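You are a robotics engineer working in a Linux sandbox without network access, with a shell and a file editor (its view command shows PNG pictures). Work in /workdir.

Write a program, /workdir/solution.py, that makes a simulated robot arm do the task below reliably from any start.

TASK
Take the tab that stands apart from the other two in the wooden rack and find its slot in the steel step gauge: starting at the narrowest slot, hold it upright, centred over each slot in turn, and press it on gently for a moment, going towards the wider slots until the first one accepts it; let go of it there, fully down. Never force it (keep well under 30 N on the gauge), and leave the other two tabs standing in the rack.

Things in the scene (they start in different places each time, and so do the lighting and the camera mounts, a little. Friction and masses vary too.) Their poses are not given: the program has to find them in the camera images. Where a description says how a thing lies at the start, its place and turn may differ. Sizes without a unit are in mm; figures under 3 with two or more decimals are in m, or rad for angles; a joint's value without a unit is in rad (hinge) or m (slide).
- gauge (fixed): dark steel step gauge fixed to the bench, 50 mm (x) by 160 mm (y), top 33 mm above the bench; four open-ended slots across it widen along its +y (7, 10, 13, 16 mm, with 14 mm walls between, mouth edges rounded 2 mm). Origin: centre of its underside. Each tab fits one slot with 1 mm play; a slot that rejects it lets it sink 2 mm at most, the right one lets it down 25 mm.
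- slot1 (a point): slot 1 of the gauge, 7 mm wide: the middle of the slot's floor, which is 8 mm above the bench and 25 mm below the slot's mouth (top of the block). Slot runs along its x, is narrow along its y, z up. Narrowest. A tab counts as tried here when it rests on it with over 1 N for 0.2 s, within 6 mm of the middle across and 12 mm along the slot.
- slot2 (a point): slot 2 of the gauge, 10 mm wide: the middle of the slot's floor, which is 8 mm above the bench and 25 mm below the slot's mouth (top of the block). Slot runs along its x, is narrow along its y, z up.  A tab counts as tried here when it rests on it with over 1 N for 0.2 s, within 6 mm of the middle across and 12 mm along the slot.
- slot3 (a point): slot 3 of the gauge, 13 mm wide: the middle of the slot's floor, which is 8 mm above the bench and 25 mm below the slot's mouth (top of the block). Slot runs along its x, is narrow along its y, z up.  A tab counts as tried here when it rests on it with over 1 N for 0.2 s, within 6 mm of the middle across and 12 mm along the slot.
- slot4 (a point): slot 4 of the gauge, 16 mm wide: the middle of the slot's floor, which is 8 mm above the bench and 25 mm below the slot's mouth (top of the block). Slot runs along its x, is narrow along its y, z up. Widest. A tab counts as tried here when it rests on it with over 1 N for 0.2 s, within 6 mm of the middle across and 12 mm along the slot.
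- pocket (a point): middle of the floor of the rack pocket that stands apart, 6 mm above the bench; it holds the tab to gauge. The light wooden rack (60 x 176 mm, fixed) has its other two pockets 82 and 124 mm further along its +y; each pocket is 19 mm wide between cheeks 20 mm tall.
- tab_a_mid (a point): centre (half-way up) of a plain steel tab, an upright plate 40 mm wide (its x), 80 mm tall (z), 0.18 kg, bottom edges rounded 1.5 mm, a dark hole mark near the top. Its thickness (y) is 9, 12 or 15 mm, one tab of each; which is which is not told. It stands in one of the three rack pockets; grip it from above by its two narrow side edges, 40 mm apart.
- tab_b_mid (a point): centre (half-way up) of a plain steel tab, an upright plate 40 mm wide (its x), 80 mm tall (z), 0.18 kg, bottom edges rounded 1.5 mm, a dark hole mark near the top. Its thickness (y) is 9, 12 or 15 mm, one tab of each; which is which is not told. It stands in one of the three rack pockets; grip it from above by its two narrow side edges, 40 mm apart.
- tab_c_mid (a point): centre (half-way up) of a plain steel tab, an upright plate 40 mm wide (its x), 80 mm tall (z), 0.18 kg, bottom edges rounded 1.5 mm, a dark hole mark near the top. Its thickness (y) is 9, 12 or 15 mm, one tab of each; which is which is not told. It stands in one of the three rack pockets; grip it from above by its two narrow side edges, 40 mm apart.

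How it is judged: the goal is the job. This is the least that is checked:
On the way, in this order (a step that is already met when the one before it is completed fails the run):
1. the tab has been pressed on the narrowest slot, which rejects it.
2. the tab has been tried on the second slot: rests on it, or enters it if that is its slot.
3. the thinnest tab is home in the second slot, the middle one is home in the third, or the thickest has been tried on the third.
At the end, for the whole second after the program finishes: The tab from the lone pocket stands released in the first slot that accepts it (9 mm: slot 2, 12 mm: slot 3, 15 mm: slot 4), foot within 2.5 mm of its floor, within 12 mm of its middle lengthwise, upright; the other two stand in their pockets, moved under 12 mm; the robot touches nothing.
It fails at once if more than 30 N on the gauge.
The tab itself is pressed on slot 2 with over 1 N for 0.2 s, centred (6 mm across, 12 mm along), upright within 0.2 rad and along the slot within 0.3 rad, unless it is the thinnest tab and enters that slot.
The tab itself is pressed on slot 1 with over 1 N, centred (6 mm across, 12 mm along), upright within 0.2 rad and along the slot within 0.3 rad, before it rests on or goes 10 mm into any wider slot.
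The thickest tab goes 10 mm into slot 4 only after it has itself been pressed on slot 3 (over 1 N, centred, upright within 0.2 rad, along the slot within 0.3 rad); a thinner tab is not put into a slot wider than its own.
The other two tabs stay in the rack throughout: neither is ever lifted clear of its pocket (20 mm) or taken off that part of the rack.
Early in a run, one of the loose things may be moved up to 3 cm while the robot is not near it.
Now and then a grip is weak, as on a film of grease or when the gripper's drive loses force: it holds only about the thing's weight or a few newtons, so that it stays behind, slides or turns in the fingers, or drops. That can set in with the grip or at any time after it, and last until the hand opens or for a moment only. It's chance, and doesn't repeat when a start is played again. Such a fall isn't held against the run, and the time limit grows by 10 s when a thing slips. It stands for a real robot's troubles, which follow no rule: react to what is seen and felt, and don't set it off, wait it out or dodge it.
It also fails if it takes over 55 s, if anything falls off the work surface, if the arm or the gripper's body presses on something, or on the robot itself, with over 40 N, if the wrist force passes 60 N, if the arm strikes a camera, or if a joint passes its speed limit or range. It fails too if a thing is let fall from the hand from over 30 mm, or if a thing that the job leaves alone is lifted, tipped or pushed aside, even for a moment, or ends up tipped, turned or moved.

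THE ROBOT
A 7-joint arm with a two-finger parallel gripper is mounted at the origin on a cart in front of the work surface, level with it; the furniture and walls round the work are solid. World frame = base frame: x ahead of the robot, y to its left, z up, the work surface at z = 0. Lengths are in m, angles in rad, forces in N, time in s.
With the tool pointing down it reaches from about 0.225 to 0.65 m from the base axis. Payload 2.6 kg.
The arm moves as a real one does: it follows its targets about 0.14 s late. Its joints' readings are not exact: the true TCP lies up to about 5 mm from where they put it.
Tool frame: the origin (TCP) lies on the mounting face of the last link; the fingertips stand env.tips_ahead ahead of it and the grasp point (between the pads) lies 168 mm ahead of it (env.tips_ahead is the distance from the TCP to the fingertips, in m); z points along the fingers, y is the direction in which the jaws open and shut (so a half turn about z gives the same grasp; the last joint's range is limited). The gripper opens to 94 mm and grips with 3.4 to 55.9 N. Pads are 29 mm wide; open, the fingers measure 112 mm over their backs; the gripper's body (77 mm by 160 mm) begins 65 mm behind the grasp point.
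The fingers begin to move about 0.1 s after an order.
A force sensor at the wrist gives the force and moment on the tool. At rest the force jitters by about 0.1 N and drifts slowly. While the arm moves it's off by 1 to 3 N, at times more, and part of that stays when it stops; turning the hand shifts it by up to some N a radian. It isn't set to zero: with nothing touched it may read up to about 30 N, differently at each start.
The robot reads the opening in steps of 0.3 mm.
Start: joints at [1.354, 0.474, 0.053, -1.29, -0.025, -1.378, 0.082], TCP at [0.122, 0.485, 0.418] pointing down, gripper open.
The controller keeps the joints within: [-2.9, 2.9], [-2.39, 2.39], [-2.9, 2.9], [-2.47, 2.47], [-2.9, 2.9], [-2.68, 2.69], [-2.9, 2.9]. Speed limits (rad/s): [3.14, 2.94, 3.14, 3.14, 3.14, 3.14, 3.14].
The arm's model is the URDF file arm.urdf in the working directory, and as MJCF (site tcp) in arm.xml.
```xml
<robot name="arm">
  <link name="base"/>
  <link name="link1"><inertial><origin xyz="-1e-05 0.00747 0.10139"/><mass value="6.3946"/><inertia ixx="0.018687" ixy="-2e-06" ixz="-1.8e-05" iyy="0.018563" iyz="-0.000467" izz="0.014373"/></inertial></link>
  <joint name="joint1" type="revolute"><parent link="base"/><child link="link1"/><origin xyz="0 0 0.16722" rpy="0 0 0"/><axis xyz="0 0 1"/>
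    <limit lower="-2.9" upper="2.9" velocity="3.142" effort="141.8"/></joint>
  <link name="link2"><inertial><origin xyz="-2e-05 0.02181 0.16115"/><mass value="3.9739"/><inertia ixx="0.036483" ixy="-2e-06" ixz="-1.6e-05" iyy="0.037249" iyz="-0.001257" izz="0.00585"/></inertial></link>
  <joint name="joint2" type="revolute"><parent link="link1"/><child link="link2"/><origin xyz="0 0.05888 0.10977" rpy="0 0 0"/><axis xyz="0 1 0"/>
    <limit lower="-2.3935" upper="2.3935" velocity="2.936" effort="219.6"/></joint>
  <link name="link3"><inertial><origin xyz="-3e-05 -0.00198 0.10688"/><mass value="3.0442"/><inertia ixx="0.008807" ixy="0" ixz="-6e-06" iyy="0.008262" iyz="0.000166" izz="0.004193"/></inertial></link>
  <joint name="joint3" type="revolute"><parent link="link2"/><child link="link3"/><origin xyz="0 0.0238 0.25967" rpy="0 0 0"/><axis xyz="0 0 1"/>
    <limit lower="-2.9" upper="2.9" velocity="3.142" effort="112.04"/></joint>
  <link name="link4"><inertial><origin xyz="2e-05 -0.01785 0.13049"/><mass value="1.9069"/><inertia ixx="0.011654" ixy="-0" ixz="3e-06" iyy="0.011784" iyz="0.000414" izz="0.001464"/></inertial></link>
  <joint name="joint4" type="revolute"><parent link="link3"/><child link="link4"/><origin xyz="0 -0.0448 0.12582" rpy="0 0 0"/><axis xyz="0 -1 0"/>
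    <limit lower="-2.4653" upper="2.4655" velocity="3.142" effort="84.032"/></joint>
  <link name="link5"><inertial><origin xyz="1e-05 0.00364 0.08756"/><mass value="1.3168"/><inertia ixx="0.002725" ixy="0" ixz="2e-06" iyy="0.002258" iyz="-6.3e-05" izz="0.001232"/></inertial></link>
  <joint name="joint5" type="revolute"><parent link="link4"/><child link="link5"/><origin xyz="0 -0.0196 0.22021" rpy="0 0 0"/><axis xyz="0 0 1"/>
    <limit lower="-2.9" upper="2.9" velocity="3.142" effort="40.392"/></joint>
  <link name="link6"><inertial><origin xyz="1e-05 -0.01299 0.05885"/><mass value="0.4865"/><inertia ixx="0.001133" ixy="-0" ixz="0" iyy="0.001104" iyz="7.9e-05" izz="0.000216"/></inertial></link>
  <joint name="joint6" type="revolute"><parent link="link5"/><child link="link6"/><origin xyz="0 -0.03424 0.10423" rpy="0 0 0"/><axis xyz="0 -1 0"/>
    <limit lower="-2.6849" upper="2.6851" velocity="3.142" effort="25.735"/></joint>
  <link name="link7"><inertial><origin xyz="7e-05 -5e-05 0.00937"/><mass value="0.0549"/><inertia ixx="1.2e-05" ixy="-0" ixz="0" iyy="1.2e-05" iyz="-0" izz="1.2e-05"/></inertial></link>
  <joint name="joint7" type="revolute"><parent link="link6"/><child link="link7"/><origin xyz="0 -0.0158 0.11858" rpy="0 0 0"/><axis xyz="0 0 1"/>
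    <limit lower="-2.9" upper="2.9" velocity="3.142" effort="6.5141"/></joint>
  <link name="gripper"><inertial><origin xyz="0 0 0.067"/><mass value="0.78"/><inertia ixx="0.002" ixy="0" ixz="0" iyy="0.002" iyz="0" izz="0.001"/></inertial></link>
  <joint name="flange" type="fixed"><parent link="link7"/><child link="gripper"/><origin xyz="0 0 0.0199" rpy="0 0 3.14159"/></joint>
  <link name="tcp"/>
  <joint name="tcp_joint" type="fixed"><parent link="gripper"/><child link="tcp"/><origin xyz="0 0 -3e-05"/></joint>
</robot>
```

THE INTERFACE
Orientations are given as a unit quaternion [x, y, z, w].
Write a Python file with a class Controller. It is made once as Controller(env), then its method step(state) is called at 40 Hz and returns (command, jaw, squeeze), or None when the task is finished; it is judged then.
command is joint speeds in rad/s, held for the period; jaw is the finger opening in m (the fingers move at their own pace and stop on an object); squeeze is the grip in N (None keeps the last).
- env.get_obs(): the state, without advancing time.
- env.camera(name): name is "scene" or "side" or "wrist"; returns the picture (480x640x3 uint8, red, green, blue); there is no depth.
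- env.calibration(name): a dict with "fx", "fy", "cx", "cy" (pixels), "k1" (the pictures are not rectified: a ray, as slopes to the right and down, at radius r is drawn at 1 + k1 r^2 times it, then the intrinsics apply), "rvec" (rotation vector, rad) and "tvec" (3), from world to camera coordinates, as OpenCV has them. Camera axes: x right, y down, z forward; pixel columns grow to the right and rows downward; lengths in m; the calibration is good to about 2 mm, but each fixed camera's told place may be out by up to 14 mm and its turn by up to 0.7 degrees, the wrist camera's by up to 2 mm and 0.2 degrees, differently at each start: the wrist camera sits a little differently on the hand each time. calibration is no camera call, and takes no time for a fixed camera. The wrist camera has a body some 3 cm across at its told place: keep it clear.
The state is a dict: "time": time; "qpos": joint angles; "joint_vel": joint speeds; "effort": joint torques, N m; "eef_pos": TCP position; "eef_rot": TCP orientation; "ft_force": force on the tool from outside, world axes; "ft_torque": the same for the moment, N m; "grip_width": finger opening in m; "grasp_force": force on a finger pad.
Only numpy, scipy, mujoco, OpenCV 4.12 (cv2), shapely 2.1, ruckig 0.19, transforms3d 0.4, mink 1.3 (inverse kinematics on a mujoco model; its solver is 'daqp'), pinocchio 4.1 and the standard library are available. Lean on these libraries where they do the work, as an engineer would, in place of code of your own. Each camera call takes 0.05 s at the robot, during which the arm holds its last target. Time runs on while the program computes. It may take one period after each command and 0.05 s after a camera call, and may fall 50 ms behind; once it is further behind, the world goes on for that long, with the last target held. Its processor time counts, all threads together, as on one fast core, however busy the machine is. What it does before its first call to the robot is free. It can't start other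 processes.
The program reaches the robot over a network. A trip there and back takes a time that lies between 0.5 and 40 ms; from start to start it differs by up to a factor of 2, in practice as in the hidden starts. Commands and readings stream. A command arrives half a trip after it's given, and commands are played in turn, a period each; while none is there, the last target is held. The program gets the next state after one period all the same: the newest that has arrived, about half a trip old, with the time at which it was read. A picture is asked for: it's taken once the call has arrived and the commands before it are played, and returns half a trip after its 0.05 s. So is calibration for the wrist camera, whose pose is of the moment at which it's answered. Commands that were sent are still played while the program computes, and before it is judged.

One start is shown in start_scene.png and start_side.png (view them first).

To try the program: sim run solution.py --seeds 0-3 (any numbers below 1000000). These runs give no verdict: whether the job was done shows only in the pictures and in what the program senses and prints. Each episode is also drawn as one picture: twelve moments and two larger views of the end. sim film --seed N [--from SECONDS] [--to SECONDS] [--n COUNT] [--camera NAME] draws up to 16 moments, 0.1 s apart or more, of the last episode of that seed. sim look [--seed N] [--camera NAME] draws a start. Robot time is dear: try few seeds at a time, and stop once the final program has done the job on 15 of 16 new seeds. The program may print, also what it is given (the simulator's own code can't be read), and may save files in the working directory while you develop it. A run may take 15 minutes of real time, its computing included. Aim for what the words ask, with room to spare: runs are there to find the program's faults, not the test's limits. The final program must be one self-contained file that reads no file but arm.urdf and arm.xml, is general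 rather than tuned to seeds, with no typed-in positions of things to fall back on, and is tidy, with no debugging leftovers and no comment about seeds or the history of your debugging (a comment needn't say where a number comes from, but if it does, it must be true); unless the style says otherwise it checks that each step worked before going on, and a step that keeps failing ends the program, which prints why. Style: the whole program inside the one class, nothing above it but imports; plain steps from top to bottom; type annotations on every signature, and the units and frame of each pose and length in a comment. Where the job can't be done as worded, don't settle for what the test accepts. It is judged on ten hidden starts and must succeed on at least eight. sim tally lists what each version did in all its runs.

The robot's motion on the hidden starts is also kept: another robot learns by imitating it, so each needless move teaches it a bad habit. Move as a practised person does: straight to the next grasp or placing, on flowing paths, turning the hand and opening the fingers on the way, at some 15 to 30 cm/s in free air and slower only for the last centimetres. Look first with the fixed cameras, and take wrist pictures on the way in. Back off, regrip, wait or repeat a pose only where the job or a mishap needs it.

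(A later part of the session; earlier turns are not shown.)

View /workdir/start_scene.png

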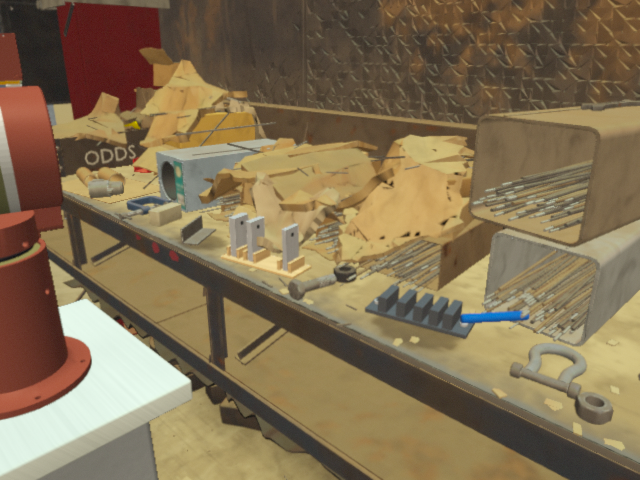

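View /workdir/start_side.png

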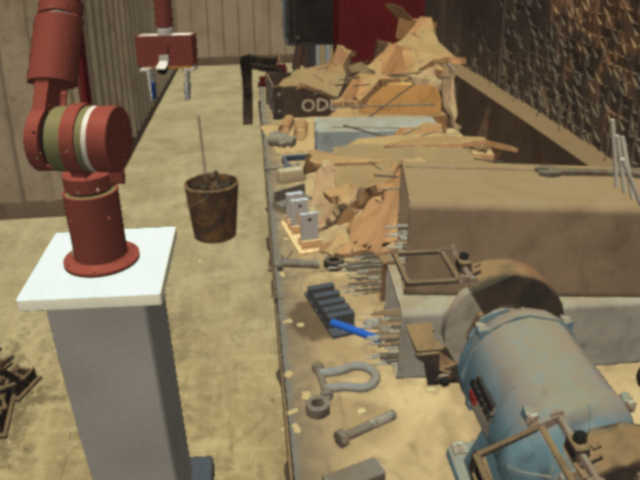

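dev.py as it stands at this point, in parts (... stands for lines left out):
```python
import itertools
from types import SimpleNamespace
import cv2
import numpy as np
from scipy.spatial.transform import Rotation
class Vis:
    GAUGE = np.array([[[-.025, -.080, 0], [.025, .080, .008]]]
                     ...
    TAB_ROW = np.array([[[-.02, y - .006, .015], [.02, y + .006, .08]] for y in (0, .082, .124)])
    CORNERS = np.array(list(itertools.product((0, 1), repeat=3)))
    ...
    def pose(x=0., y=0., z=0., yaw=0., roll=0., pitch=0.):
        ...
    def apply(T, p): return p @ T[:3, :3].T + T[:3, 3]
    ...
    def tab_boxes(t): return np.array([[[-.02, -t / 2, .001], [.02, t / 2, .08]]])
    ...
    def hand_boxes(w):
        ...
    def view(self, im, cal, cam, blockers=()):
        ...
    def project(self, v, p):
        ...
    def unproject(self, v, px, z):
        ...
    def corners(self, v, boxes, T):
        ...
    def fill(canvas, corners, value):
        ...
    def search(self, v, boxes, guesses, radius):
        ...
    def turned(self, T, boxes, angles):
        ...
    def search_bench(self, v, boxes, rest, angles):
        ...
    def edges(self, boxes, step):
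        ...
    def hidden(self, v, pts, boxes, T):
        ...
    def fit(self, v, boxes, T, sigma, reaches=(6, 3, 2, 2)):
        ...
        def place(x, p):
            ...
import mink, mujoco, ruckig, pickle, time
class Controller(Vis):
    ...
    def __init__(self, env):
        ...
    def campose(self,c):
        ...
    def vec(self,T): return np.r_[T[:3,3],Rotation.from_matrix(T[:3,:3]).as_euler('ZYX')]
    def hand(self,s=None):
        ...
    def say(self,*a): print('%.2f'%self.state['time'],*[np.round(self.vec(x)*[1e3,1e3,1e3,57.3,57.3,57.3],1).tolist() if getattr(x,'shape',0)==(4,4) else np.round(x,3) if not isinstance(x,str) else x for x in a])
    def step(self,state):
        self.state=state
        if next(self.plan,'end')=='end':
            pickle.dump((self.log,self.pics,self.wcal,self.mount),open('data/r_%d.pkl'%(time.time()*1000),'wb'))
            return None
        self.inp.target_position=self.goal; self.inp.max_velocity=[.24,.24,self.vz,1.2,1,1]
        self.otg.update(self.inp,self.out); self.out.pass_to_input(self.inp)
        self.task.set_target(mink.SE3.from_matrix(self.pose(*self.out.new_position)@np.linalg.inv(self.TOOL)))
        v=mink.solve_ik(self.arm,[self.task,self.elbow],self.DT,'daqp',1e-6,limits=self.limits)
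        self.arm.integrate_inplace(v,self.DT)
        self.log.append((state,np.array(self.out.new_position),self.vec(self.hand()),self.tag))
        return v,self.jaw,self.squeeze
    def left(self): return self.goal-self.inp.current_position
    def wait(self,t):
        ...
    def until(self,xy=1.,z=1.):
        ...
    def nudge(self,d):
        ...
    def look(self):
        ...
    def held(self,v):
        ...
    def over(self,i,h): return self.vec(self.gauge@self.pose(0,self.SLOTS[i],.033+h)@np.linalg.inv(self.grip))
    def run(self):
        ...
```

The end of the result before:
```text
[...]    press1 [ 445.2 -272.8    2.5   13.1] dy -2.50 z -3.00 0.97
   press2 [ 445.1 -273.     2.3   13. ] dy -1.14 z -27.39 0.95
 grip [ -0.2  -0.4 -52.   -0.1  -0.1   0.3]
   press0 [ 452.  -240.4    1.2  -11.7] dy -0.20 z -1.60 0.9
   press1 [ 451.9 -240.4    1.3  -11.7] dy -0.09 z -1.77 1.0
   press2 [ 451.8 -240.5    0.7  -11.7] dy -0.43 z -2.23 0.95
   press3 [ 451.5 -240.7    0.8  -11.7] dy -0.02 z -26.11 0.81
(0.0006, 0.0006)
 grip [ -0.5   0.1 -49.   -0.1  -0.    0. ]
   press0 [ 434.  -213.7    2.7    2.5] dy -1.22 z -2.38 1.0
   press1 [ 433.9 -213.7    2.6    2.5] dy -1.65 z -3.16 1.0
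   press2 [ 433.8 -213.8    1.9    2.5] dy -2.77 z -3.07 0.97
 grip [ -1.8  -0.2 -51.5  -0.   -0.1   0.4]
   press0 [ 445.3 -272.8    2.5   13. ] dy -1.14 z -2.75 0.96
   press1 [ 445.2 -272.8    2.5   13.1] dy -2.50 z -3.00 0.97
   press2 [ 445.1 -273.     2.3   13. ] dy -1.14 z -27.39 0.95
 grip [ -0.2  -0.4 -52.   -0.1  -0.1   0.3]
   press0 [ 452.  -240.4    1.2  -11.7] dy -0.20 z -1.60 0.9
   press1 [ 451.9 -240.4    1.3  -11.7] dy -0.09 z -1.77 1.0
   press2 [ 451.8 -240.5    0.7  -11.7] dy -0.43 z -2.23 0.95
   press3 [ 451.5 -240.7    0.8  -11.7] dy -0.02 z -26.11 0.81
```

```bash
cd /workdir; cat > solution.py <<'E'
import itertools
from collections import deque
from types import SimpleNamespace
from typing import Any, Generator, Iterable, Optional, Sequence

import cv2
import mink
import mujoco
import numpy as np
import ruckig
from scipy.spatial.transform import Rotation


class Controller:
    """Takes the lone tab from the rack and tries it on the gauge's slots until one accepts it.

    Units are m, rad, N and s, and px in pictures. A pose is a 4x4 matrix. The frames are:
      world  the robot's base frame, as the joint readings put it
      hand   origin at the grasp point, x along the jaws' travel, y towards the wrist camera, z towards the wrist
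      tab    origin at the middle of its foot, x along its width, y through its thickness, z towards its top
      gauge  origin at the middle of its underside, x along the slots, y towards the wider slots, z up
    A shape is an array of boxes, each a low and a high corner (m, in the thing's own frame).
    The steps are generators: each `yield` lets one control period pass.
    """

    Steps = Generator[None, None, Any]

    PERIOD = 0.025  # s
    PICTURE_AGE = 0.058  # s, from taking a picture to the first state after it
    HAND_IN_TOOL = np.array([[0, 1, 0, 0], [1, 0, 0, 0], [0, 0, -1, 0.168], [0, 0, 0, 1]])  # pose, tool frame, m

    SLOT_WIDTHS = (0.007, 0.010, 0.013, 0.016)  # m
    SLOT_MIDDLES = (-0.0405, -0.018, 0.0075, 0.036)  # m, gauge y
    MOUTH = 0.033  # m, gauge z
    SLOT_DEPTH = 0.025  # m
    GAUGE = np.array([[[-0.025, -0.080, 0], [0.025, 0.080, 0.008]]]  # shape: the base and five walls
                     + [[[-0.025, y - 0.007, 0.008], [0.025, y + 0.007, 0.033]]
                        for y in (-0.051, -0.030, -0.006, 0.021, 0.051)])
    POCKET_FLOOR = 0.006  # m, world z
    TAB_ROW = np.array([[[-0.02, y - 0.006, 0.015], [0.02, y + 0.006, 0.08]]  # shape: all three, lone tab's frame
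                        for y in (0, 0.082, 0.124)])
    THICKNESSES = (0.009, 0.012, 0.015)  # m
    TAB_TOP = np.array([0, 0, 0.08])  # m, tab frame
    CORNERS = np.array(list(itertools.product((0, 1), repeat=3)))  # picks a box's eight corners

    GRIP_HEIGHT = 0.052  # m, tab z of the grasp point; the fingertips clear the gauge with the tab fully down
    CARRY_HEIGHT = 0.058  # m, world z of the tab's foot
    OPENING = 0.068  # m, between the pads
    SQUEEZE = 40.0  # N
    TOUCH, PRESS = 2.0, 5.0  # N: taken as contact; aimed at when pressing
    TRIES = 4

    def __init__(self, env: Any) -> None:
        cv2.setNumThreads(1)
        model = mujoco.MjModel.from_xml_path("arm.xml")
        self.arm = mink.Configuration(model)  # the joint targets sent so far
        self.reach = mink.FrameTask("tcp", "site", position_cost=1.0, orientation_cost=0.5)
        self.elbow = mink.PostureTask(model, cost=[0, 0, 0.05, 0, 0, 0, 0])
        self.limits = [mink.ConfigurationLimit(model, min_distance_from_limits=0.03),
                       mink.VelocityLimit(model, {f"joint{i}": 2.2 for i in range(1, 8)})]

        self.env = env
        self.state = env.get_obs()
        self.arm.update(self.state["qpos"])
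        self.elbow.set_target(self.state["qpos"])
        self.forces = deque([self.state["ft_force"]], maxlen=10)  # N, world axes
        self.lens = env.calibration("wrist")
        self.mount = np.linalg.inv(self.hand()) @ self.camera_pose(self.lens)  # pose of the wrist camera, hand frame

        # The hand's path runs in x, y, z (m) and yaw, roll, pitch (rad), world frame; z keeps its own pace.
        self.planner, self.path, self.next = ruckig.Ruckig(6, self.PERIOD), ruckig.InputParameter(6), ruckig.OutputParameter(6)
        self.goal = self.path.current_position = self.vector(self.hand())
        self.path.max_acceleration = [0.7, 0.7, 0.8, 3, 3, 3]
        self.path.max_jerk = [5, 5, 7, 20, 20, 20]
        together, alone = ruckig.Synchronization.Time, ruckig.Synchronization.No
        self.path.per_dof_synchronization = [together, together, alone, together, together, together]
        self.climb = 0.15  # m/s, speed limit along world z
        self.jaw = self.state["grip_width"]  # m

        self.gauge = np.eye(4)  # pose, world frame; set by survey
        self.grip = np.eye(4)  # pose of the held tab, hand frame; set by close_on
        self.top_pixel = np.zeros(2)  # px, where the held tab's top lies in the wrist picture; set by close_on
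        self.thickness = self.THICKNESSES[1]  # m; measured by close_on
        self.job = self.do_job()

    def step(self, state: dict) -> Optional[tuple]:
        self.state = state
        self.forces.append(state["ft_force"])
        try:
            next(self.job)
        except StopIteration:
            return None
        except RuntimeError as why:
            print(f"Stopped at {state['time']:.1f} s: {why}")
            return None
        return self.joint_speeds(), self.jaw, self.SQUEEZE

    # ---------------------------------------------------------------- the job

    def do_job(self) -> Steps:
        tab = self.survey()
        tab = yield from self.approach(tab)
        yield from self.close_on(tab)
        yield from self.lift_from_pocket()
        yield from self.carry_to_gauge()
        for slot in range(len(self.SLOT_WIDTHS)):
            if (yield from self.try_slot(slot)):
                yield from self.let_go(slot)
                return
            yield from self.hop_to(slot + 1)

    def survey(self) -> np.ndarray:
        """Finds the gauge with the fixed cameras, and returns the lone tab's rough pose (world frame)."""
        for _ in range(self.TRIES):
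            scene, side = self.look_fixed("scene"), self.look_fixed("side")
            gauge = self.find_on_bench(scene, side, self.GAUGE, np.eye(4), np.pi)
            tab = self.find_on_bench(scene, side, self.TAB_ROW, self.pose(z=self.POCKET_FLOOR), 2 * np.pi)
            if gauge is not None and tab is not None:
                self.gauge = max(self.turned(gauge, self.GAUGE, (0, np.pi)),
                                 key=lambda way: self.gauge_match(scene, way) + self.gauge_match(side, way))
                return tab
        raise RuntimeError("the fixed cameras do not show both the gauge and the tabs")

    def approach(self, tab: np.ndarray) -> Steps:
        """Flies to the lone tab, looking on the way in. Takes its rough pose and returns its fine one (world frame)."""
        self.jaw = self.OPENING
        self.aim(self.facing(tab) @ self.pose(z=0.17), climb=0.045)
        yield from self.until_within(across=0.035)
        for _ in range(self.TRIES):
            view = self.look()
            _, row = self.search(view, self.TAB_ROW, self.turned(tab, self.TAB_ROW, np.linspace(-0.15, 0.15, 5)), 0.06)
            tab = self.find_standing(view, row, 0.035)
            if tab is not None:
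                self.aim(tab @ self.pose(z=0.105), climb=0.14)
                yield from self.until_within(across=0.003, height=0.025)
                tab = self.find_standing(self.look(), tab, 0.035)
            if tab is not None:
                return tab
            tab = row
            self.aim(self.facing(tab) @ self.pose(z=0.17))
            yield from self.until_within(across=0.002, height=0.002)
        raise RuntimeError("the wrist camera does not show the lone tab")

    def close_on(self, tab: np.ndarray) -> Steps:
        """Grips the tab that stands at this pose (world frame), and measures it in the fingers."""
        self.aim(tab @ self.pose(z=self.GRIP_HEIGHT), climb=0.12)
        yield from self.until_within(across=0.001, height=0.002)
        self.jaw = 0.0
        yield from self.wait(0.2)
        for _ in range(60):
            if self.state["grip_width"] < 0.042 and self.state["grasp_force"] > 0.6 * self.SQUEEZE:
                break
            yield
        if not self.holding():
            raise RuntimeError("the fingers did not close on the tab")
        view = self.look()
        guess = view.hand @ self.pose(z=-self.GRIP_HEIGHT)
        fits = [self.fit(view, self.tab_shape(t), guess, (0.005, 0.005, 0.008, 0.004, 0.002, 0, 0), lowest=0.035,
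                         reaches=(10, 5, 2, 2)) for t in self.THICKNESSES]
        best = int(np.argmax([fit.match for fit in fits]))
        self.thickness = self.THICKNESSES[best]
        self.set_grip(view, fits[best].pose)

    def lift_from_pocket(self) -> Steps:
        """Lifts the tab, and grips it anew if it does not come along."""
        for _ in range(self.TRIES):
            pocket = self.tab()  # pose, world frame
            self.goal[2] += self.CARRY_HEIGHT - self.POCKET_FLOOR
            self.climb = 0.14
            while self.tab()[2, 3] < pocket[2, 3] + 0.008:
                yield
            if not self.slipped(self.look()):
                return
            yield from self.regrip(pocket)
        raise RuntimeError("the tab keeps slipping as it is lifted from its pocket")

    def carry_to_gauge(self) -> Steps:
        """Carries the tab to just above the narrowest slot, looking on the way in."""
        self.aim_tab(self.slot(0, self.CARRY_HEIGHT - self.MOUTH))
        yield from self.wait(0.45)
        view = self.look()
        if not self.slipped(view):
            fit = self.fit(view, self.tab_shape(self.thickness), view.hand @ self.grip,
                           (0.003, 0.005, 0.008, 0.004, 0.002, 0.02, 0), reaches=(3, 2, 2))
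            if fit.match > 0.85:
                self.set_grip(view, fit.pose)
        for _ in range(self.TRIES):
            yield from self.until_within(across=0.02)
            view = self.look()
            self.slipped(view)
            guesses = self.turned(self.gauge, self.GAUGE, np.linspace(-0.1, 0.1, 5))
            if not self.locate_gauge(view, self.search(self.masked(view), self.GAUGE, guesses, 0.05)[1]):
                self.goal[:2] = self.slot(0, 0)[:2, 3] - 0.02 * self.hand()[:2, 1]
                yield from self.until_within(across=0.001)
                continue
            self.aim_tab(self.slot(0, 0.004), climb=0.04)
            yield from self.until_within(across=0.0005, height=0.004)
            view = self.look()
            self.slipped(view)
            if self.locate_gauge(view, self.gauge):
                self.aim_tab(self.slot(0, 0.004))
                if np.hypot(*self.remaining()[:2]) < 0.005:
                    return
        raise RuntimeError("the wrist camera does not show the gauge")

    def try_slot(self, slot: int) -> Steps:
        """Presses the tab on the slot. Returns True if it went fully down, False if the slot rejects it."""
        too_narrow = self.thickness > self.SLOT_WIDTHS[slot]
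        for _ in range(self.TRIES):
            felt = yield from self.press(slot, 0.3 if too_narrow else 1.2)
            view = self.look()
            slipped = self.slipped(view)
            depth = self.depth()
            if felt and depth > self.SLOT_DEPTH - 0.004:
                return True
            if felt and too_narrow and not slipped:
                self.correct_range(depth - self.sinkage(slot))
                return False
            if slipped:
                yield from self.regrip(self.tab())
            yield from self.raise_to(0.003)
            self.locate_gauge(self.look(), self.gauge)
            self.aim_tab(self.slot(slot, 0.003))
        raise RuntimeError(f"the tab will neither rest on slot {slot + 1} nor go down it")

    def press(self, slot: int, patience: float) -> Steps:
        """Lowers the tab, yielding sideways, until it has been held up for `patience` s or meets the slot's floor.

        Returns whether it was felt to rest on something.
        """
        yield from self.until_within(across=0.001, height=0.001)
        zero = np.median(self.forces, axis=0)  # N, world axes
        resting, speed = 0.0, 0.0  # s; m/s, downwards
        for _ in range(round(8 / self.PERIOD)):
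            force, depth = self.state["ft_force"] - zero, self.depth()
            if force[2] < self.TOUCH:
                resting = 0.0
                sliding_in = 0.0035 < depth < self.SLOT_DEPTH - 0.007 and self.thickness < self.SLOT_WIDTHS[slot]
                speed = min(speed + 0.004, 0.025 if sliding_in else 0.007)
                if depth < -0.001 and force[2] < 1:
                    zero = zero + 0.15 * force
            else:
                if resting == 0:
                    self.nudge([0, 0, 0.06 * max(speed, 0)])  # the target runs ahead of the arm: take some of it back
                resting += self.PERIOD
                speed = np.clip(0.0005 * (self.PRESS - force[2]), -0.01, 0.002)
            across = self.gauge[:3, 1]  # world axes
            push = force @ across  # N
            give = across * np.clip(0.0008 * (push - np.clip(push, -1.2, 1.2)), -0.003, 0.003) * self.PERIOD  # m
            self.gauge[:3, 3] += give
            self.nudge(give - [0, 0, speed * self.PERIOD])
            if resting > (0.15 if depth > self.SLOT_DEPTH - 0.003 else patience):
                return True
            if depth > self.SLOT_DEPTH + 0.004 or not self.holding():
                break
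            yield
        return False

    def hop_to(self, slot: int) -> Steps:
        """Lifts the tab off the slot before this one and moves it over this one."""
        yield from self.wait(0.1)
        for _ in range(self.TRIES):
            rest = self.tab()  # pose, world frame
            yield from self.raise_to(0.001)
            if not self.slipped(self.look()):
                self.aim_tab(self.slot(slot, 0.005))
                yield from self.until_within(across=0.002)
                self.aim_tab(self.slot(slot, 0.0025))
                return
            yield from self.regrip(rest)
        raise RuntimeError("the tab keeps slipping as it is lifted off the gauge")

    def raise_to(self, clearance: float) -> Steps:
        """Lifts the tab straight up until its foot is `clearance` m above the slots' mouths."""
        self.goal[2] += self.depth() + clearance + 0.005
        self.climb = 0.06
        for _ in range(60):
            if self.depth() < -clearance:
                return
            yield

    def let_go(self, slot: int) -> Steps:
        """Opens the hand, draws it up, and checks that the tab stands in the slot."""
        yield from self.open_hand()
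        self.goal[2] += 0.06
        self.climb = 0.15
        yield from self.until_within(height=0.001)
        tab = self.find_standing(self.look(), self.slot(slot, -self.SLOT_DEPTH), 0.004)
        if tab is None:
            raise RuntimeError(f"the tab is not seen standing in slot {slot + 1}")
        print(f"The {self.thickness * 1000:.0f} mm tab stands in slot {slot + 1}.")

    def open_hand(self) -> Steps:
        self.jaw = self.OPENING
        for _ in range(60):
            if self.state["grip_width"] > 0.048:
                return
            yield
        raise RuntimeError("the hand does not open")

    # ---------------------------------------------------------------- mishaps

    def regrip(self, rest: np.ndarray) -> Steps:
        self.look()
        yield from self.wait(0.5)
        self.look()
        raise RuntimeError("regrip")

    def holding(self) -> bool:
        return 0.036 < self.state["grip_width"] < 0.044

    def slipped(self, view: SimpleNamespace) -> bool:
        """Tells whether the tab has moved in the fingers."""
        if not self.holding():
            raise RuntimeError("dropped")
        fit = self.fit(view, self.tab_shape(self.thickness), view.hand @ self.grip,
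                       (0.003, 0.005, 0.008, 0.004, 0.002, 0, 0), lowest=0.05, reaches=(4, 2))
        moved = np.linalg.norm(self.project(view, self.apply(fit.pose, self.TAB_TOP)) - self.top_pixel)  # px
        if fit.match > 0.7 and moved < 1.5:
            return False
        raise RuntimeError(f"slipped {moved} {fit.match}")

    # ---------------------------------------------------------------- where things are

    def hand(self, state: Optional[dict] = None) -> np.ndarray:
        """The hand's pose, world frame."""
        state = state or self.state
        tool = np.eye(4)
        tool[:3, :3], tool[:3, 3] = Rotation.from_quat(state["eef_rot"]).as_matrix(), state["eef_pos"]
        return tool @ self.HAND_IN_TOOL

    def tab(self) -> np.ndarray:
        """The held tab's pose, world frame."""
        return self.hand() @ self.grip

    def depth(self) -> float:
        """How far the held tab's foot is below the slots' mouths (m, along gauge z)."""
        return self.MOUTH - (np.linalg.inv(self.gauge) @ self.tab())[2, 3]

    def slot(self, slot: int, height: float) -> np.ndarray:
        """The pose (world frame) of a tab centred over the slot, its foot `height` m above the mouth."""
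        return self.facing(self.gauge @ self.pose(y=self.SLOT_MIDDLES[slot], z=self.MOUTH + height))

    def facing(self, tab: np.ndarray) -> np.ndarray:
        """The tab's pose (world frame) or its half turn, whichever is nearer to the hand's heading."""
        return tab if tab[:2, 0] @ self.hand()[:2, 0] > 0 else tab @ self.pose(yaw=np.pi)

    def sinkage(self, slot: int) -> float:
        """How far (m) the rounded edges let the tab sink into a slot that is too narrow for it."""
        radii = 0.002 + 0.0015  # m
        apart = np.clip((self.SLOT_WIDTHS[slot] - self.thickness) / 2 + radii, 0, radii)  # m, between their centres
        return radii - np.sqrt(radii ** 2 - apart ** 2)

    def set_grip(self, view: SimpleNamespace, tab: np.ndarray) -> None:
        """Notes how the tab (pose, world frame) lies in the fingers in this view."""
        self.grip = np.linalg.inv(view.hand) @ tab
        self.top_pixel = self.project(view, self.apply(tab, self.TAB_TOP))

    def correct_range(self, excess: float) -> None:
        """A picture gives direction well and range less well: moves the tab's foot `excess` m up its line of sight."""
        sight = self.mount[:3, 3] - self.grip[:3, 3]  # m, hand frame
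        self.grip[:3, 3] += sight * np.clip(excess, -0.004, 0.004) / sight[2]

    def find_on_bench(self, scene: SimpleNamespace, side: SimpleNamespace, shape: np.ndarray, lying: np.ndarray,
                      turn: float) -> Optional[np.ndarray]:
        """Tries the shape, posed as `lying` and turned by up to `turn`, on each steel patch within the arm's reach.

        Returns its pose (world frame), averaged over both cameras where both show it.
        """
        middle = self.apply(lying, shape.mean((0, 1)))  # m, world frame
        patches = cv2.erode((scene.steel > 0.7).astype(np.uint8), np.ones((3, 3)))
        _, _, stats, centres = cv2.connectedComponentsWithStats(patches)
        found = []
        for area, centre in zip(stats[1:, cv2.CC_STAT_AREA], centres[1:]):
            place = self.unproject(scene, centre, middle[2])  # m, world frame
            if 60 < area < 6000 and place[0] > 0.2 and np.hypot(*place[:2]) < 0.7:
                guess = self.pose(*(place - middle)) @ lying
                found.append(self.search(scene, shape, self.turned(guess, shape, np.arange(0, turn, 0.3)), 0.07))
        found = [self.search(scene, shape, self.turned(pose, shape, np.linspace(-0.2, 0.2, 9)), 0.015)
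                 for _, pose in sorted(found, key=lambda f: -f[0])[:3]]
        score, pose = max(found, key=lambda f: f[0], default=(0, None))
        if score < 0.45:
            return None
        score, second = self.search(side, shape, [pose], 0.04)
        if score > 0.5:
            pose[:2, 3] = (pose[:2, 3] + second[:2, 3]) / 2
        return pose

    def gauge_match(self, view: SimpleNamespace, gauge: np.ndarray) -> float:
        """How well a fixed camera's view agrees with the gauge near this pose (world frame), from 0 to 1."""
        gauge = self.search(view, self.GAUGE, [gauge], 0.03)[1]
        return self.fit(view, self.GAUGE, gauge, (0.01, 0.01, 0, 0.1, 0, 0, 0), reaches=(4, 2, 2)).match

    def locate_gauge(self, view: SimpleNamespace, guess: np.ndarray) -> bool:
        """Fits the gauge in a wrist view near this pose (world frame), and tells whether that worked."""
        fits = [self.fit(self.masked(view), self.GAUGE, way, (0.01, 0.01, 0.006, 0.1, 0.002, 0.002, 0))
                for way in self.turned(guess, self.GAUGE, (0, np.pi))]
        fit = fits[1] if fits[1].match > fits[0].match + 0.1 else fits[0]
        if fit.match > 0.65:
            self.gauge = fit.pose
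        return fit.match > 0.65

    def find_standing(self, view: SimpleNamespace, guess: np.ndarray, radius: float) -> Optional[np.ndarray]:
        """The pose (world frame) of an upright tab within `radius` m of the guess, if the wrist view shows one."""
        shape = self.TAB_ROW[:1]
        _, guess = self.search(view, shape, self.turned(self.facing(guess), shape, np.linspace(-0.2, 0.2, 5)), radius)
        fit = self.fit(view, self.tab_shape(0.012), guess, (0.01, 0.01, 0.003, 0.2, 0, 0, 0.3), lowest=0.035)
        return fit.pose if fit.match > 0.65 else None

    # ---------------------------------------------------------------- pictures

    def look_fixed(self, name: str) -> SimpleNamespace:
        lens = self.env.calibration(name)
        return self.make_view(self.env.camera(name), lens, self.camera_pose(lens))

    def look(self) -> SimpleNamespace:
        """A wrist view, with the hand's pose (world frame) at the moment of the picture."""
        before, picture, after = self.state, self.env.camera("wrist"), self.env.get_obs()
        share = 1 - self.PICTURE_AGE / max(after["time"] - before["time"], 0.05)
        hand = self.pose(*((1 - share) * self.vector(self.hand(before)) + share * self.vector(self.hand(after))))
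        view = self.make_view(picture, self.lens, hand @ self.mount)
        view.hand, view.screens = hand, [(self.hand_shape(before["grip_width"]), hand)]
        self.state = after
        return view

    @staticmethod
    def make_view(picture: np.ndarray, lens: dict, camera: np.ndarray) -> SimpleNamespace:
        """A picture with its camera's pose (world frame); `steel` is 1 on grey things and 0 on the warm bench.

        `screens` lists the shapes, with their poses (world frame), that hide what is behind them.
        """
        rgb = cv2.GaussianBlur(picture.astype(np.float32), (0, 0), 0.8)
        warmth = (rgb[..., 0] - rgb[..., 2]) / (rgb[..., 0] + rgb[..., 2] + 10)
        steel = np.clip(1.5 - warmth / (0.6 * np.percentile(warmth[::8, ::8], 60)), 0, 1).astype(np.float32)
        return SimpleNamespace(rgb=rgb, steel=steel, lens=lens, camera=camera, from_world=np.linalg.inv(camera),
                               screens=[])

    def masked(self, view: SimpleNamespace) -> SimpleNamespace:
        """The wrist view with the held tab among its screens."""
        tab = (self.tab_shape(self.thickness + 0.002), view.hand @ self.grip)
        return SimpleNamespace(**{**vars(view), "screens": view.screens + [tab]})

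    def search(self, view: SimpleNamespace, shape: np.ndarray, guesses: Sequence[np.ndarray],
               radius: float) -> tuple[float, np.ndarray]:
        """Slides the silhouette of each guess (pose, world frame) over the steel, by up to about `radius` m.

        Returns the best contrast with its surround (up to 1) and that pose.
        """
        unknown = 0.35
        steel = view.steel.copy()
        for screen, pose in view.screens:
            self.paint(steel, self.corner_pixels(view, screen, pose), unknown)
        middle = shape.mean((0, 1))  # m, the shape's frame
        scale = view.lens["fx"] / np.linalg.norm(self.apply(guesses[0], middle) - view.camera[:3, 3])  # px/m
        shrink = min(1.0, 450 / scale)
        steel = cv2.resize(steel, None, fx=shrink, fy=shrink, interpolation=cv2.INTER_AREA)
        reach = int(radius * scale * shrink) + 1  # px
        best = (-1.0, guesses[0])
        for guess in guesses:
            corners = (self.corner_pixels(view, shape, guess) + 0.5) * shrink - 0.5
            low = np.floor(corners.min((0, 1))) - 4
            width, height = (np.ceil(corners.max((0, 1))) + 5 - low).astype(int)
            inside = np.zeros((height, width), np.float32)
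            self.paint(inside, corners - low, 1.0)
            ring = cv2.dilate(inside, np.ones((7, 7))) - inside
            patch = cv2.warpAffine(steel, np.c_[np.eye(2), reach - low], (width + 2 * reach, height + 2 * reach),
                                   flags=cv2.INTER_NEAREST, borderValue=unknown)
            scores = cv2.matchTemplate(patch, inside / inside.sum() - ring / ring.sum(), cv2.TM_CCORR)
            _, score, _, at = cv2.minMaxLoc(scores)
            if score > best[0]:
                centre = self.apply(guess, middle)  # m, world frame
                pixel = self.project(view, centre) + (np.array(at) - reach) / shrink
                best = (score, self.pose(*(self.unproject(view, pixel, centre[2]) - centre)) @ guess)
        return best

    def fit(self, view: SimpleNamespace, shape: np.ndarray, guess: np.ndarray, freedom: Sequence[float],
            lowest: float = -1.0, reaches: Sequence[int] = (6, 3, 2, 2)) -> SimpleNamespace:
        """Moves the shape from the guess (pose, world frame) until its edges lie on the picture's.

        `freedom` is how far it may go: x, y, z (m), yaw, roll, pitch (rad) in its own frame, and stretch along its y.
        Edges below `lowest` (m, its own z) are left out; `reaches` is how far each round looks for an edge (px).
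        Returns `pose` (world frame) and `match`, the share of the edges that were found in place.
        """
        points, along = self.visible_edges(view, shape, guess, lowest)
        if len(points) < 12:
            return SimpleNamespace(pose=guess, match=0.0)

        def pixels(change: np.ndarray, where: np.ndarray = points) -> np.ndarray:
            return self.project(view, self.apply(guess @ self.pose(*change[:6]), where * (1, 1 + change[6], 1)))

        change, stiffness = np.zeros(7), (0.5 / (np.array(freedom) + 1e-9)) ** 2
        for reach in reaches:
            at = pixels(change)
            tangent = pixels(change, points + along) - at
            length = np.linalg.norm(tangent, axis=1)  # px of edge that each point stands for
            normal = tangent[:, ::-1] * (1, -1) / length[:, None]
            offset, clarity = self.nearest_edges(view, at, normal, reach)
            slope = np.stack([((pixels(change + d) - at) * normal).sum(1) / 1e-5 for d in 1e-5 * np.eye(7)], axis=1)
            update = np.zeros(7)
            for tolerance in (reach, reach / 2, reach / 4, reach / 4):
                weight = clarity * length / 4 / (1 + ((offset - slope @ update) / tolerance) ** 2) ** 2
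                update = np.linalg.solve(slope.T @ (weight[:, None] * slope) + np.diag(stiffness),
                                         slope.T @ (weight * offset) - stiffness * change)
            change += update
        in_place = (np.abs(offset - slope @ update) < 1) & (clarity > 0.15)
        return SimpleNamespace(pose=guess @ self.pose(*change[:6]), match=np.average(in_place, weights=length))

    def visible_edges(self, view: SimpleNamespace, shape: np.ndarray, pose: np.ndarray,
                      lowest: float) -> tuple[np.ndarray, np.ndarray]:
        """Points on the shape's sharp edges that the camera sees, and the step to each one's neighbour.

        Both are in m in the shape's frame, as is the height `lowest`; the shape's pose is in the world frame.
        """
        points, along = [], []
        for box, (a, b) in itertools.product(shape, itertools.combinations(self.CORNERS, 2)):
            if np.abs(a - b).sum() == 1:
                start, end = box[a, range(3)], box[b, range(3)]
                count = max(2, int(np.linalg.norm(end - start) / 0.003))
                step = (end - start) / (count + 1)
                points.append(start + np.arange(1, count + 1)[:, None] * step)
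                along.append(np.tile(step, (count, 1)))
        points, along = np.vstack(points), np.vstack(along)
        around = (points[:, None] + 1e-4 * (self.CORNERS - 0.5))[:, :, None]
        solid = ((around > shape[:, 0]) & (around < shape[:, 1])).all(-1).any(-1).sum(-1)
        keep = np.isin(solid, (2, 6)) & (points[:, 2] > lowest)  # an outer or an inner edge, not a seam between boxes
        if shape is self.GAUGE:
            keep &= (along[:, 0] == 0) | (points[:, 2] < self.MOUTH - 0.001)  # the mouths are rounded
        points, along = points[keep], along[keep]
        world = self.apply(pose, points)
        at = self.project(view, world)
        seen = (at > 4).all(1) & (at < np.array(view.steel.shape[::-1]) - 5).all(1)
        for screen, screen_pose in [(shape, pose)] + view.screens:
            into = np.linalg.inv(screen_pose)
            start = self.apply(into, world)[:, None, None]
            crossing = (screen + [[1e-5], [-1e-5]] - start) / (self.apply(into, view.camera[:3, 3]) - start + 1e-12)
            seen &= (np.maximum(crossing.min(2).max(-1), 0) >= np.minimum(crossing.max(2).min(-1), 1)).all(1)
        return points[seen], along[seen]

    @staticmethod
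    def nearest_edges(view: SimpleNamespace, at: np.ndarray, normal: np.ndarray,
                      reach: int) -> tuple[np.ndarray, np.ndarray]:
        """For each pixel, the offset (px, along its normal) to a colour edge nearby, and its clarity from 0 to 1."""
        offsets = np.arange(-reach - 1, reach + 1.1, 0.5)
        line = at[:, None] + offsets[:, None] * normal[:, None]
        beside = (normal[:, ::-1] * (1, -1))[:, None]
        colours = sum(cv2.remap(view.rgb, np.float32(line + k * beside), None, cv2.INTER_CUBIC) for k in (-1, 0, 1)) / 3
        contrast = np.linalg.norm(colours[:, 2:] - colours[:, :-2], axis=-1)
        left, peak, right, offsets = contrast[:, :-2], contrast[:, 1:-1], contrast[:, 2:], offsets[2:-2]
        merit = np.where((peak >= left) & (peak > right), peak, 0) * np.exp(-0.5 * (offsets / reach) ** 2)
        pick = np.arange(len(at)), merit.argmax(1)
        left, peak, right = left[pick], peak[pick], right[pick]
        offset = offsets[pick[1]] + 0.25 * np.clip((left - right) / np.minimum(left - 2 * peak + right, -1e-6), -1, 1)
        return offset, np.clip((peak - 3) / 12, 0, 1) * (merit[pick] > 0)

    def corner_pixels(self, view: SimpleNamespace, shape: np.ndarray, pose: np.ndarray) -> np.ndarray:
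        """The corners (px) of each box of the shape at this pose (world frame)."""
        return self.project(view, self.apply(pose, shape[:, self.CORNERS, range(3)]))

    @staticmethod
    def paint(canvas: np.ndarray, boxes: np.ndarray, value: float) -> None:
        """Fills the outline of each box, given by its corners (px)."""
        for corners in boxes:
            cv2.fillConvexPoly(canvas, cv2.convexHull(np.round(corners * 8).astype(np.int32)), value, shift=3)

    def project(self, view: SimpleNamespace, points: np.ndarray) -> np.ndarray:
        """Points (m, world frame) to px; the distortion is capped beyond the picture's rim."""
        lens, local = view.lens, self.apply(view.from_world, points)
        slopes = local[..., :2] / np.maximum(local[..., 2:], 0.02)
        slopes = slopes * (1 + lens["k1"] * np.minimum((slopes ** 2).sum(-1, keepdims=True), 1.5))
        return slopes * (lens["fx"], lens["fy"]) + (lens["cx"], lens["cy"])

    @staticmethod
    def unproject(view: SimpleNamespace, pixel: np.ndarray, height: float) -> np.ndarray:
        """The point (m, world frame) at world z `height` that is seen at this pixel."""
        lens = view.lens
        matrix = np.array([[lens["fx"], 0, lens["cx"]], [0, lens["fy"], lens["cy"]], [0, 0, 1]])
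        slopes = cv2.undistortPoints(np.reshape(pixel, (1, 1, 2)).astype(float), matrix, np.array([lens["k1"], 0, 0, 0]))
        ray = view.camera[:3, :3] @ np.append(slopes, 1)
        return view.camera[:3, 3] + ray * (height - view.camera[2, 3]) / ray[2]

    # ---------------------------------------------------------------- motion

    def aim(self, hand: np.ndarray, climb: Optional[float] = None) -> None:
        """Bends the path towards this hand pose (world frame), at up to `climb` m/s along world z."""
        self.goal = self.vector(hand)
        self.climb = climb or self.climb

    def aim_tab(self, tab: np.ndarray, climb: Optional[float] = None) -> None:
        """As `aim`, for a pose (world frame) of the held tab."""
        self.aim(tab @ np.linalg.inv(self.grip), climb)

    def nudge(self, shift: Sequence[float]) -> None:
        """Shifts the path and its goal at once (m, world axes)."""
        shift = np.append(shift, np.zeros(3))
        self.goal, self.path.current_position = self.goal + shift, self.path.current_position + shift

    def remaining(self) -> np.ndarray:
        """From the path's present point to its goal (m and rad, world frame)."""
        return self.goal - self.path.current_position

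    def until_within(self, across: float = np.inf, height: float = np.inf) -> Steps:
        """Follows the path until it is this near to its goal (m, in world x-y and in world z)."""
        while np.hypot(*self.remaining()[:2]) > across or abs(self.remaining()[2]) > height:
            yield

    def wait(self, seconds: float) -> Steps:
        for _ in range(round(seconds / self.PERIOD)):
            yield

    def joint_speeds(self) -> np.ndarray:
        """Advances the path by one period, and returns the joint speeds (rad/s) that follow it."""
        self.path.target_position = self.goal
        self.path.max_velocity = [0.24, 0.24, self.climb, 1.2, 1.0, 1.0]
        self.planner.update(self.path, self.next)
        self.next.pass_to_input(self.path)
        self.reach.set_target(mink.SE3.from_matrix(self.pose(*self.next.new_position) @ np.linalg.inv(self.HAND_IN_TOOL)))
        speeds = mink.solve_ik(self.arm, [self.reach, self.elbow], self.PERIOD, "daqp", 1e-6, limits=self.limits)
        self.arm.integrate_inplace(speeds, self.PERIOD)
        return speeds

    # ---------------------------------------------------------------- poses and shapes

    @staticmethod
    def pose(x: float = 0, y: float = 0, z: float = 0, yaw: float = 0, roll: float = 0, pitch: float = 0) -> np.ndarray:
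        """A pose from a place (m) and turns (rad) about z, then the new y, then the new x."""
        pose = np.eye(4)
        pose[:3, :3], pose[:3, 3] = Rotation.from_euler("ZYX", [yaw, roll, pitch]).as_matrix(), (x, y, z)
        return pose

    @staticmethod
    def vector(pose: np.ndarray) -> np.ndarray:
        """The inverse of `pose`."""
        return np.append(pose[:3, 3], Rotation.from_matrix(pose[:3, :3]).as_euler("ZYX"))

    @staticmethod
    def apply(pose: np.ndarray, points: np.ndarray) -> np.ndarray:
        """Points (m) from the posed frame to its parent frame."""
        return points @ pose[:3, :3].T + pose[:3, 3]

    @staticmethod
    def camera_pose(lens: dict) -> np.ndarray:
        """The camera's pose (world frame) from its calibration."""
        from_world = np.eye(4)
        from_world[:3, :3], from_world[:3, 3] = Rotation.from_rotvec(lens["rvec"]).as_matrix(), lens["tvec"]
        return np.linalg.inv(from_world)

    def turned(self, pose: np.ndarray, shape: np.ndarray, angles: Iterable[float]) -> list[np.ndarray]:
        """The pose (world frame) turned by each angle (rad) about the vertical through the shape's middle."""
        middle = self.apply(pose, shape.mean((0, 1)))  # m, world frame
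        return [self.pose(*middle, yaw=angle) @ self.pose(*-middle) @ pose for angle in angles]

    @staticmethod
    def tab_shape(thickness: float) -> np.ndarray:
        """A tab's shape (m, tab frame); seen from above, its rounded foot seems to end 1 mm early."""
        return np.array([[[-0.02, -thickness / 2, 0.001], [0.02, thickness / 2, 0.08]]])

    @staticmethod
    def hand_shape(opening: float) -> np.ndarray:
        """The shape (m, hand frame) of what hides the wrist camera's view: the body and the fingers."""
        finger = np.array([[[0, -0.0155, -0.012], [0.014, 0.0155, 0.035]],
                           [[0.002, -0.0155, 0.035], [0.03, 0.0155, 0.065]]]) + (opening / 2, 0, 0)
        return np.vstack([[[[-0.08, -0.0385, 0.108], [0.08, 0.0385, 0.13]]], finger, np.sort(finger * (-1, 1, 1), axis=1)])
E
cat > wrap.py <<'E'

import pickle as _p, time as _t
_B=Controller
def _f(x):
    if getattr(x,'shape',0)==(4,4): return str(np.round(_B.vector(x)*[1e3,1e3,1e3,57.3,57.3,57.3],1).tolist())
    if isinstance(x,SimpleNamespace): return '%s m%.2f'%(_f(x.pose),x.match) if hasattr(x,'match') else ''
    if isinstance(x,(float,np.floating)): return '%.4f'%x
    return str(x)
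class Controller(_B):
    def __init__(s,env):
        s.L=[];s.P=[];s.T=[];s.tag=''
        super().__init__(env)
    def say(s,*a): s.T.append('%.2f '%s.state['time']+' '.join(_f(x) for x in a))
    def make_view(s,picture,lens,camera):
        s.P.append(dict(im=picture,lens=lens,camera=camera,state=s.state,tag=s.tag,grip=s.grip.copy(),gauge=s.gauge.copy(),thick=s.thickness)); s.say('PIC',len(s.P)-1)
        return _B.make_view(picture,lens,camera)
    def fit(s,view,shape,*a,**k):
        r=super().fit(view,shape,*a,**k); s.say('   fit','G' if shape is s.GAUGE else 't%.0f'%(shape[0,1,1]*2e3),r); return r
    def set_grip(s,*a): super().set_grip(*a); s.say('grip',s.grip,s.thickness)
    def correct_range(s,e): s.say('range',e); super().correct_range(e)
    def step(s,st):
        try: r=super().step(st)
        except Exception:
            import traceback; traceback.print_exc(); print(traceback.format_exc()); r=None
        s.L.append((st,np.array(s.path.current_position),s.vector(s.hand(st)),s.tag))
        if r is None:
            n='data/r_%d.pkl'%(_t.time()*1000); print(n, 'net', '|'.join(x for x in s.T if ' range' in x or '<press' in x or '!' in x))
            _p.dump((s.L,s.P,s.T,s.mount),open(n,'wb'))
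        return r
import inspect as _i
def _w(n,g):
    def f(s,*a,**k):
        old=s.tag; s.tag=n; s.say('>'+n,*a); r=yield from g(s,*a,**k); s.say('<'+n,r,*([round(s.depth()*1e3,1)] if n=='press' else [])); s.tag=old; return r
    return f
for _n,_g in list(vars(_B).items()):
    if _i.isgeneratorfunction(_g) and _n not in('wait','until_within','do_job'): setattr(Controller,_n,_w(_n,_g))
E
cat > go.sh <<'E'
cat solution.py wrap.py > dev.py; sim run dev.py --seeds $1 | grep -v 'drawn\|printed'
E
mkdir -p old; mv data/r_* old/; sh go.sh 3-6
```

```text
seed 3: ran (5.69 s, 0.42 s of it while the program computed)
  peaks (forces smoothed over 0.04 s; joint_speed as a share of its limit): {'wrist_N': 3.31, 'joint_speed': 0.3}
    Stopped at 4.3 s: slipped 3.8014861239891817 0.7534934374846052
    data/r_1799215935729.pkl net 
seed 4: ran (5.67 s, 0.4 s of it while the program computed)
  peaks (forces smoothed over 0.04 s; joint_speed as a share of its limit): {'wrist_N': 1.01, 'joint_speed': 0.2}
    Stopped at 4.4 s: the wrist camera does not show the lone tab
    data/r_1799215936050.pkl net 
seed 5: ran (6.19 s, 0.37 s of it while the program computed)
  peaks (forces smoothed over 0.04 s; joint_speed as a share of its limit): {'wrist_N': 2.64, 'joint_speed': 0.27}
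    Stopped at 4.8 s: slipped 1.7239049549800902 1.0
    data/r_1799215936932.pkl net 
seed 6: ran (5.79 s, 0.45 s of it while the program computed)
  peaks (forces smoothed over 0.04 s; joint_speed as a share of its limit): {'wrist_N': 2.88, 'joint_speed': 0.33}
    Stopped at 4.4 s: slipped 2.3293110072486556 0.8807747044220335
    data/r_1799215936557.pkl net 
4 run
```

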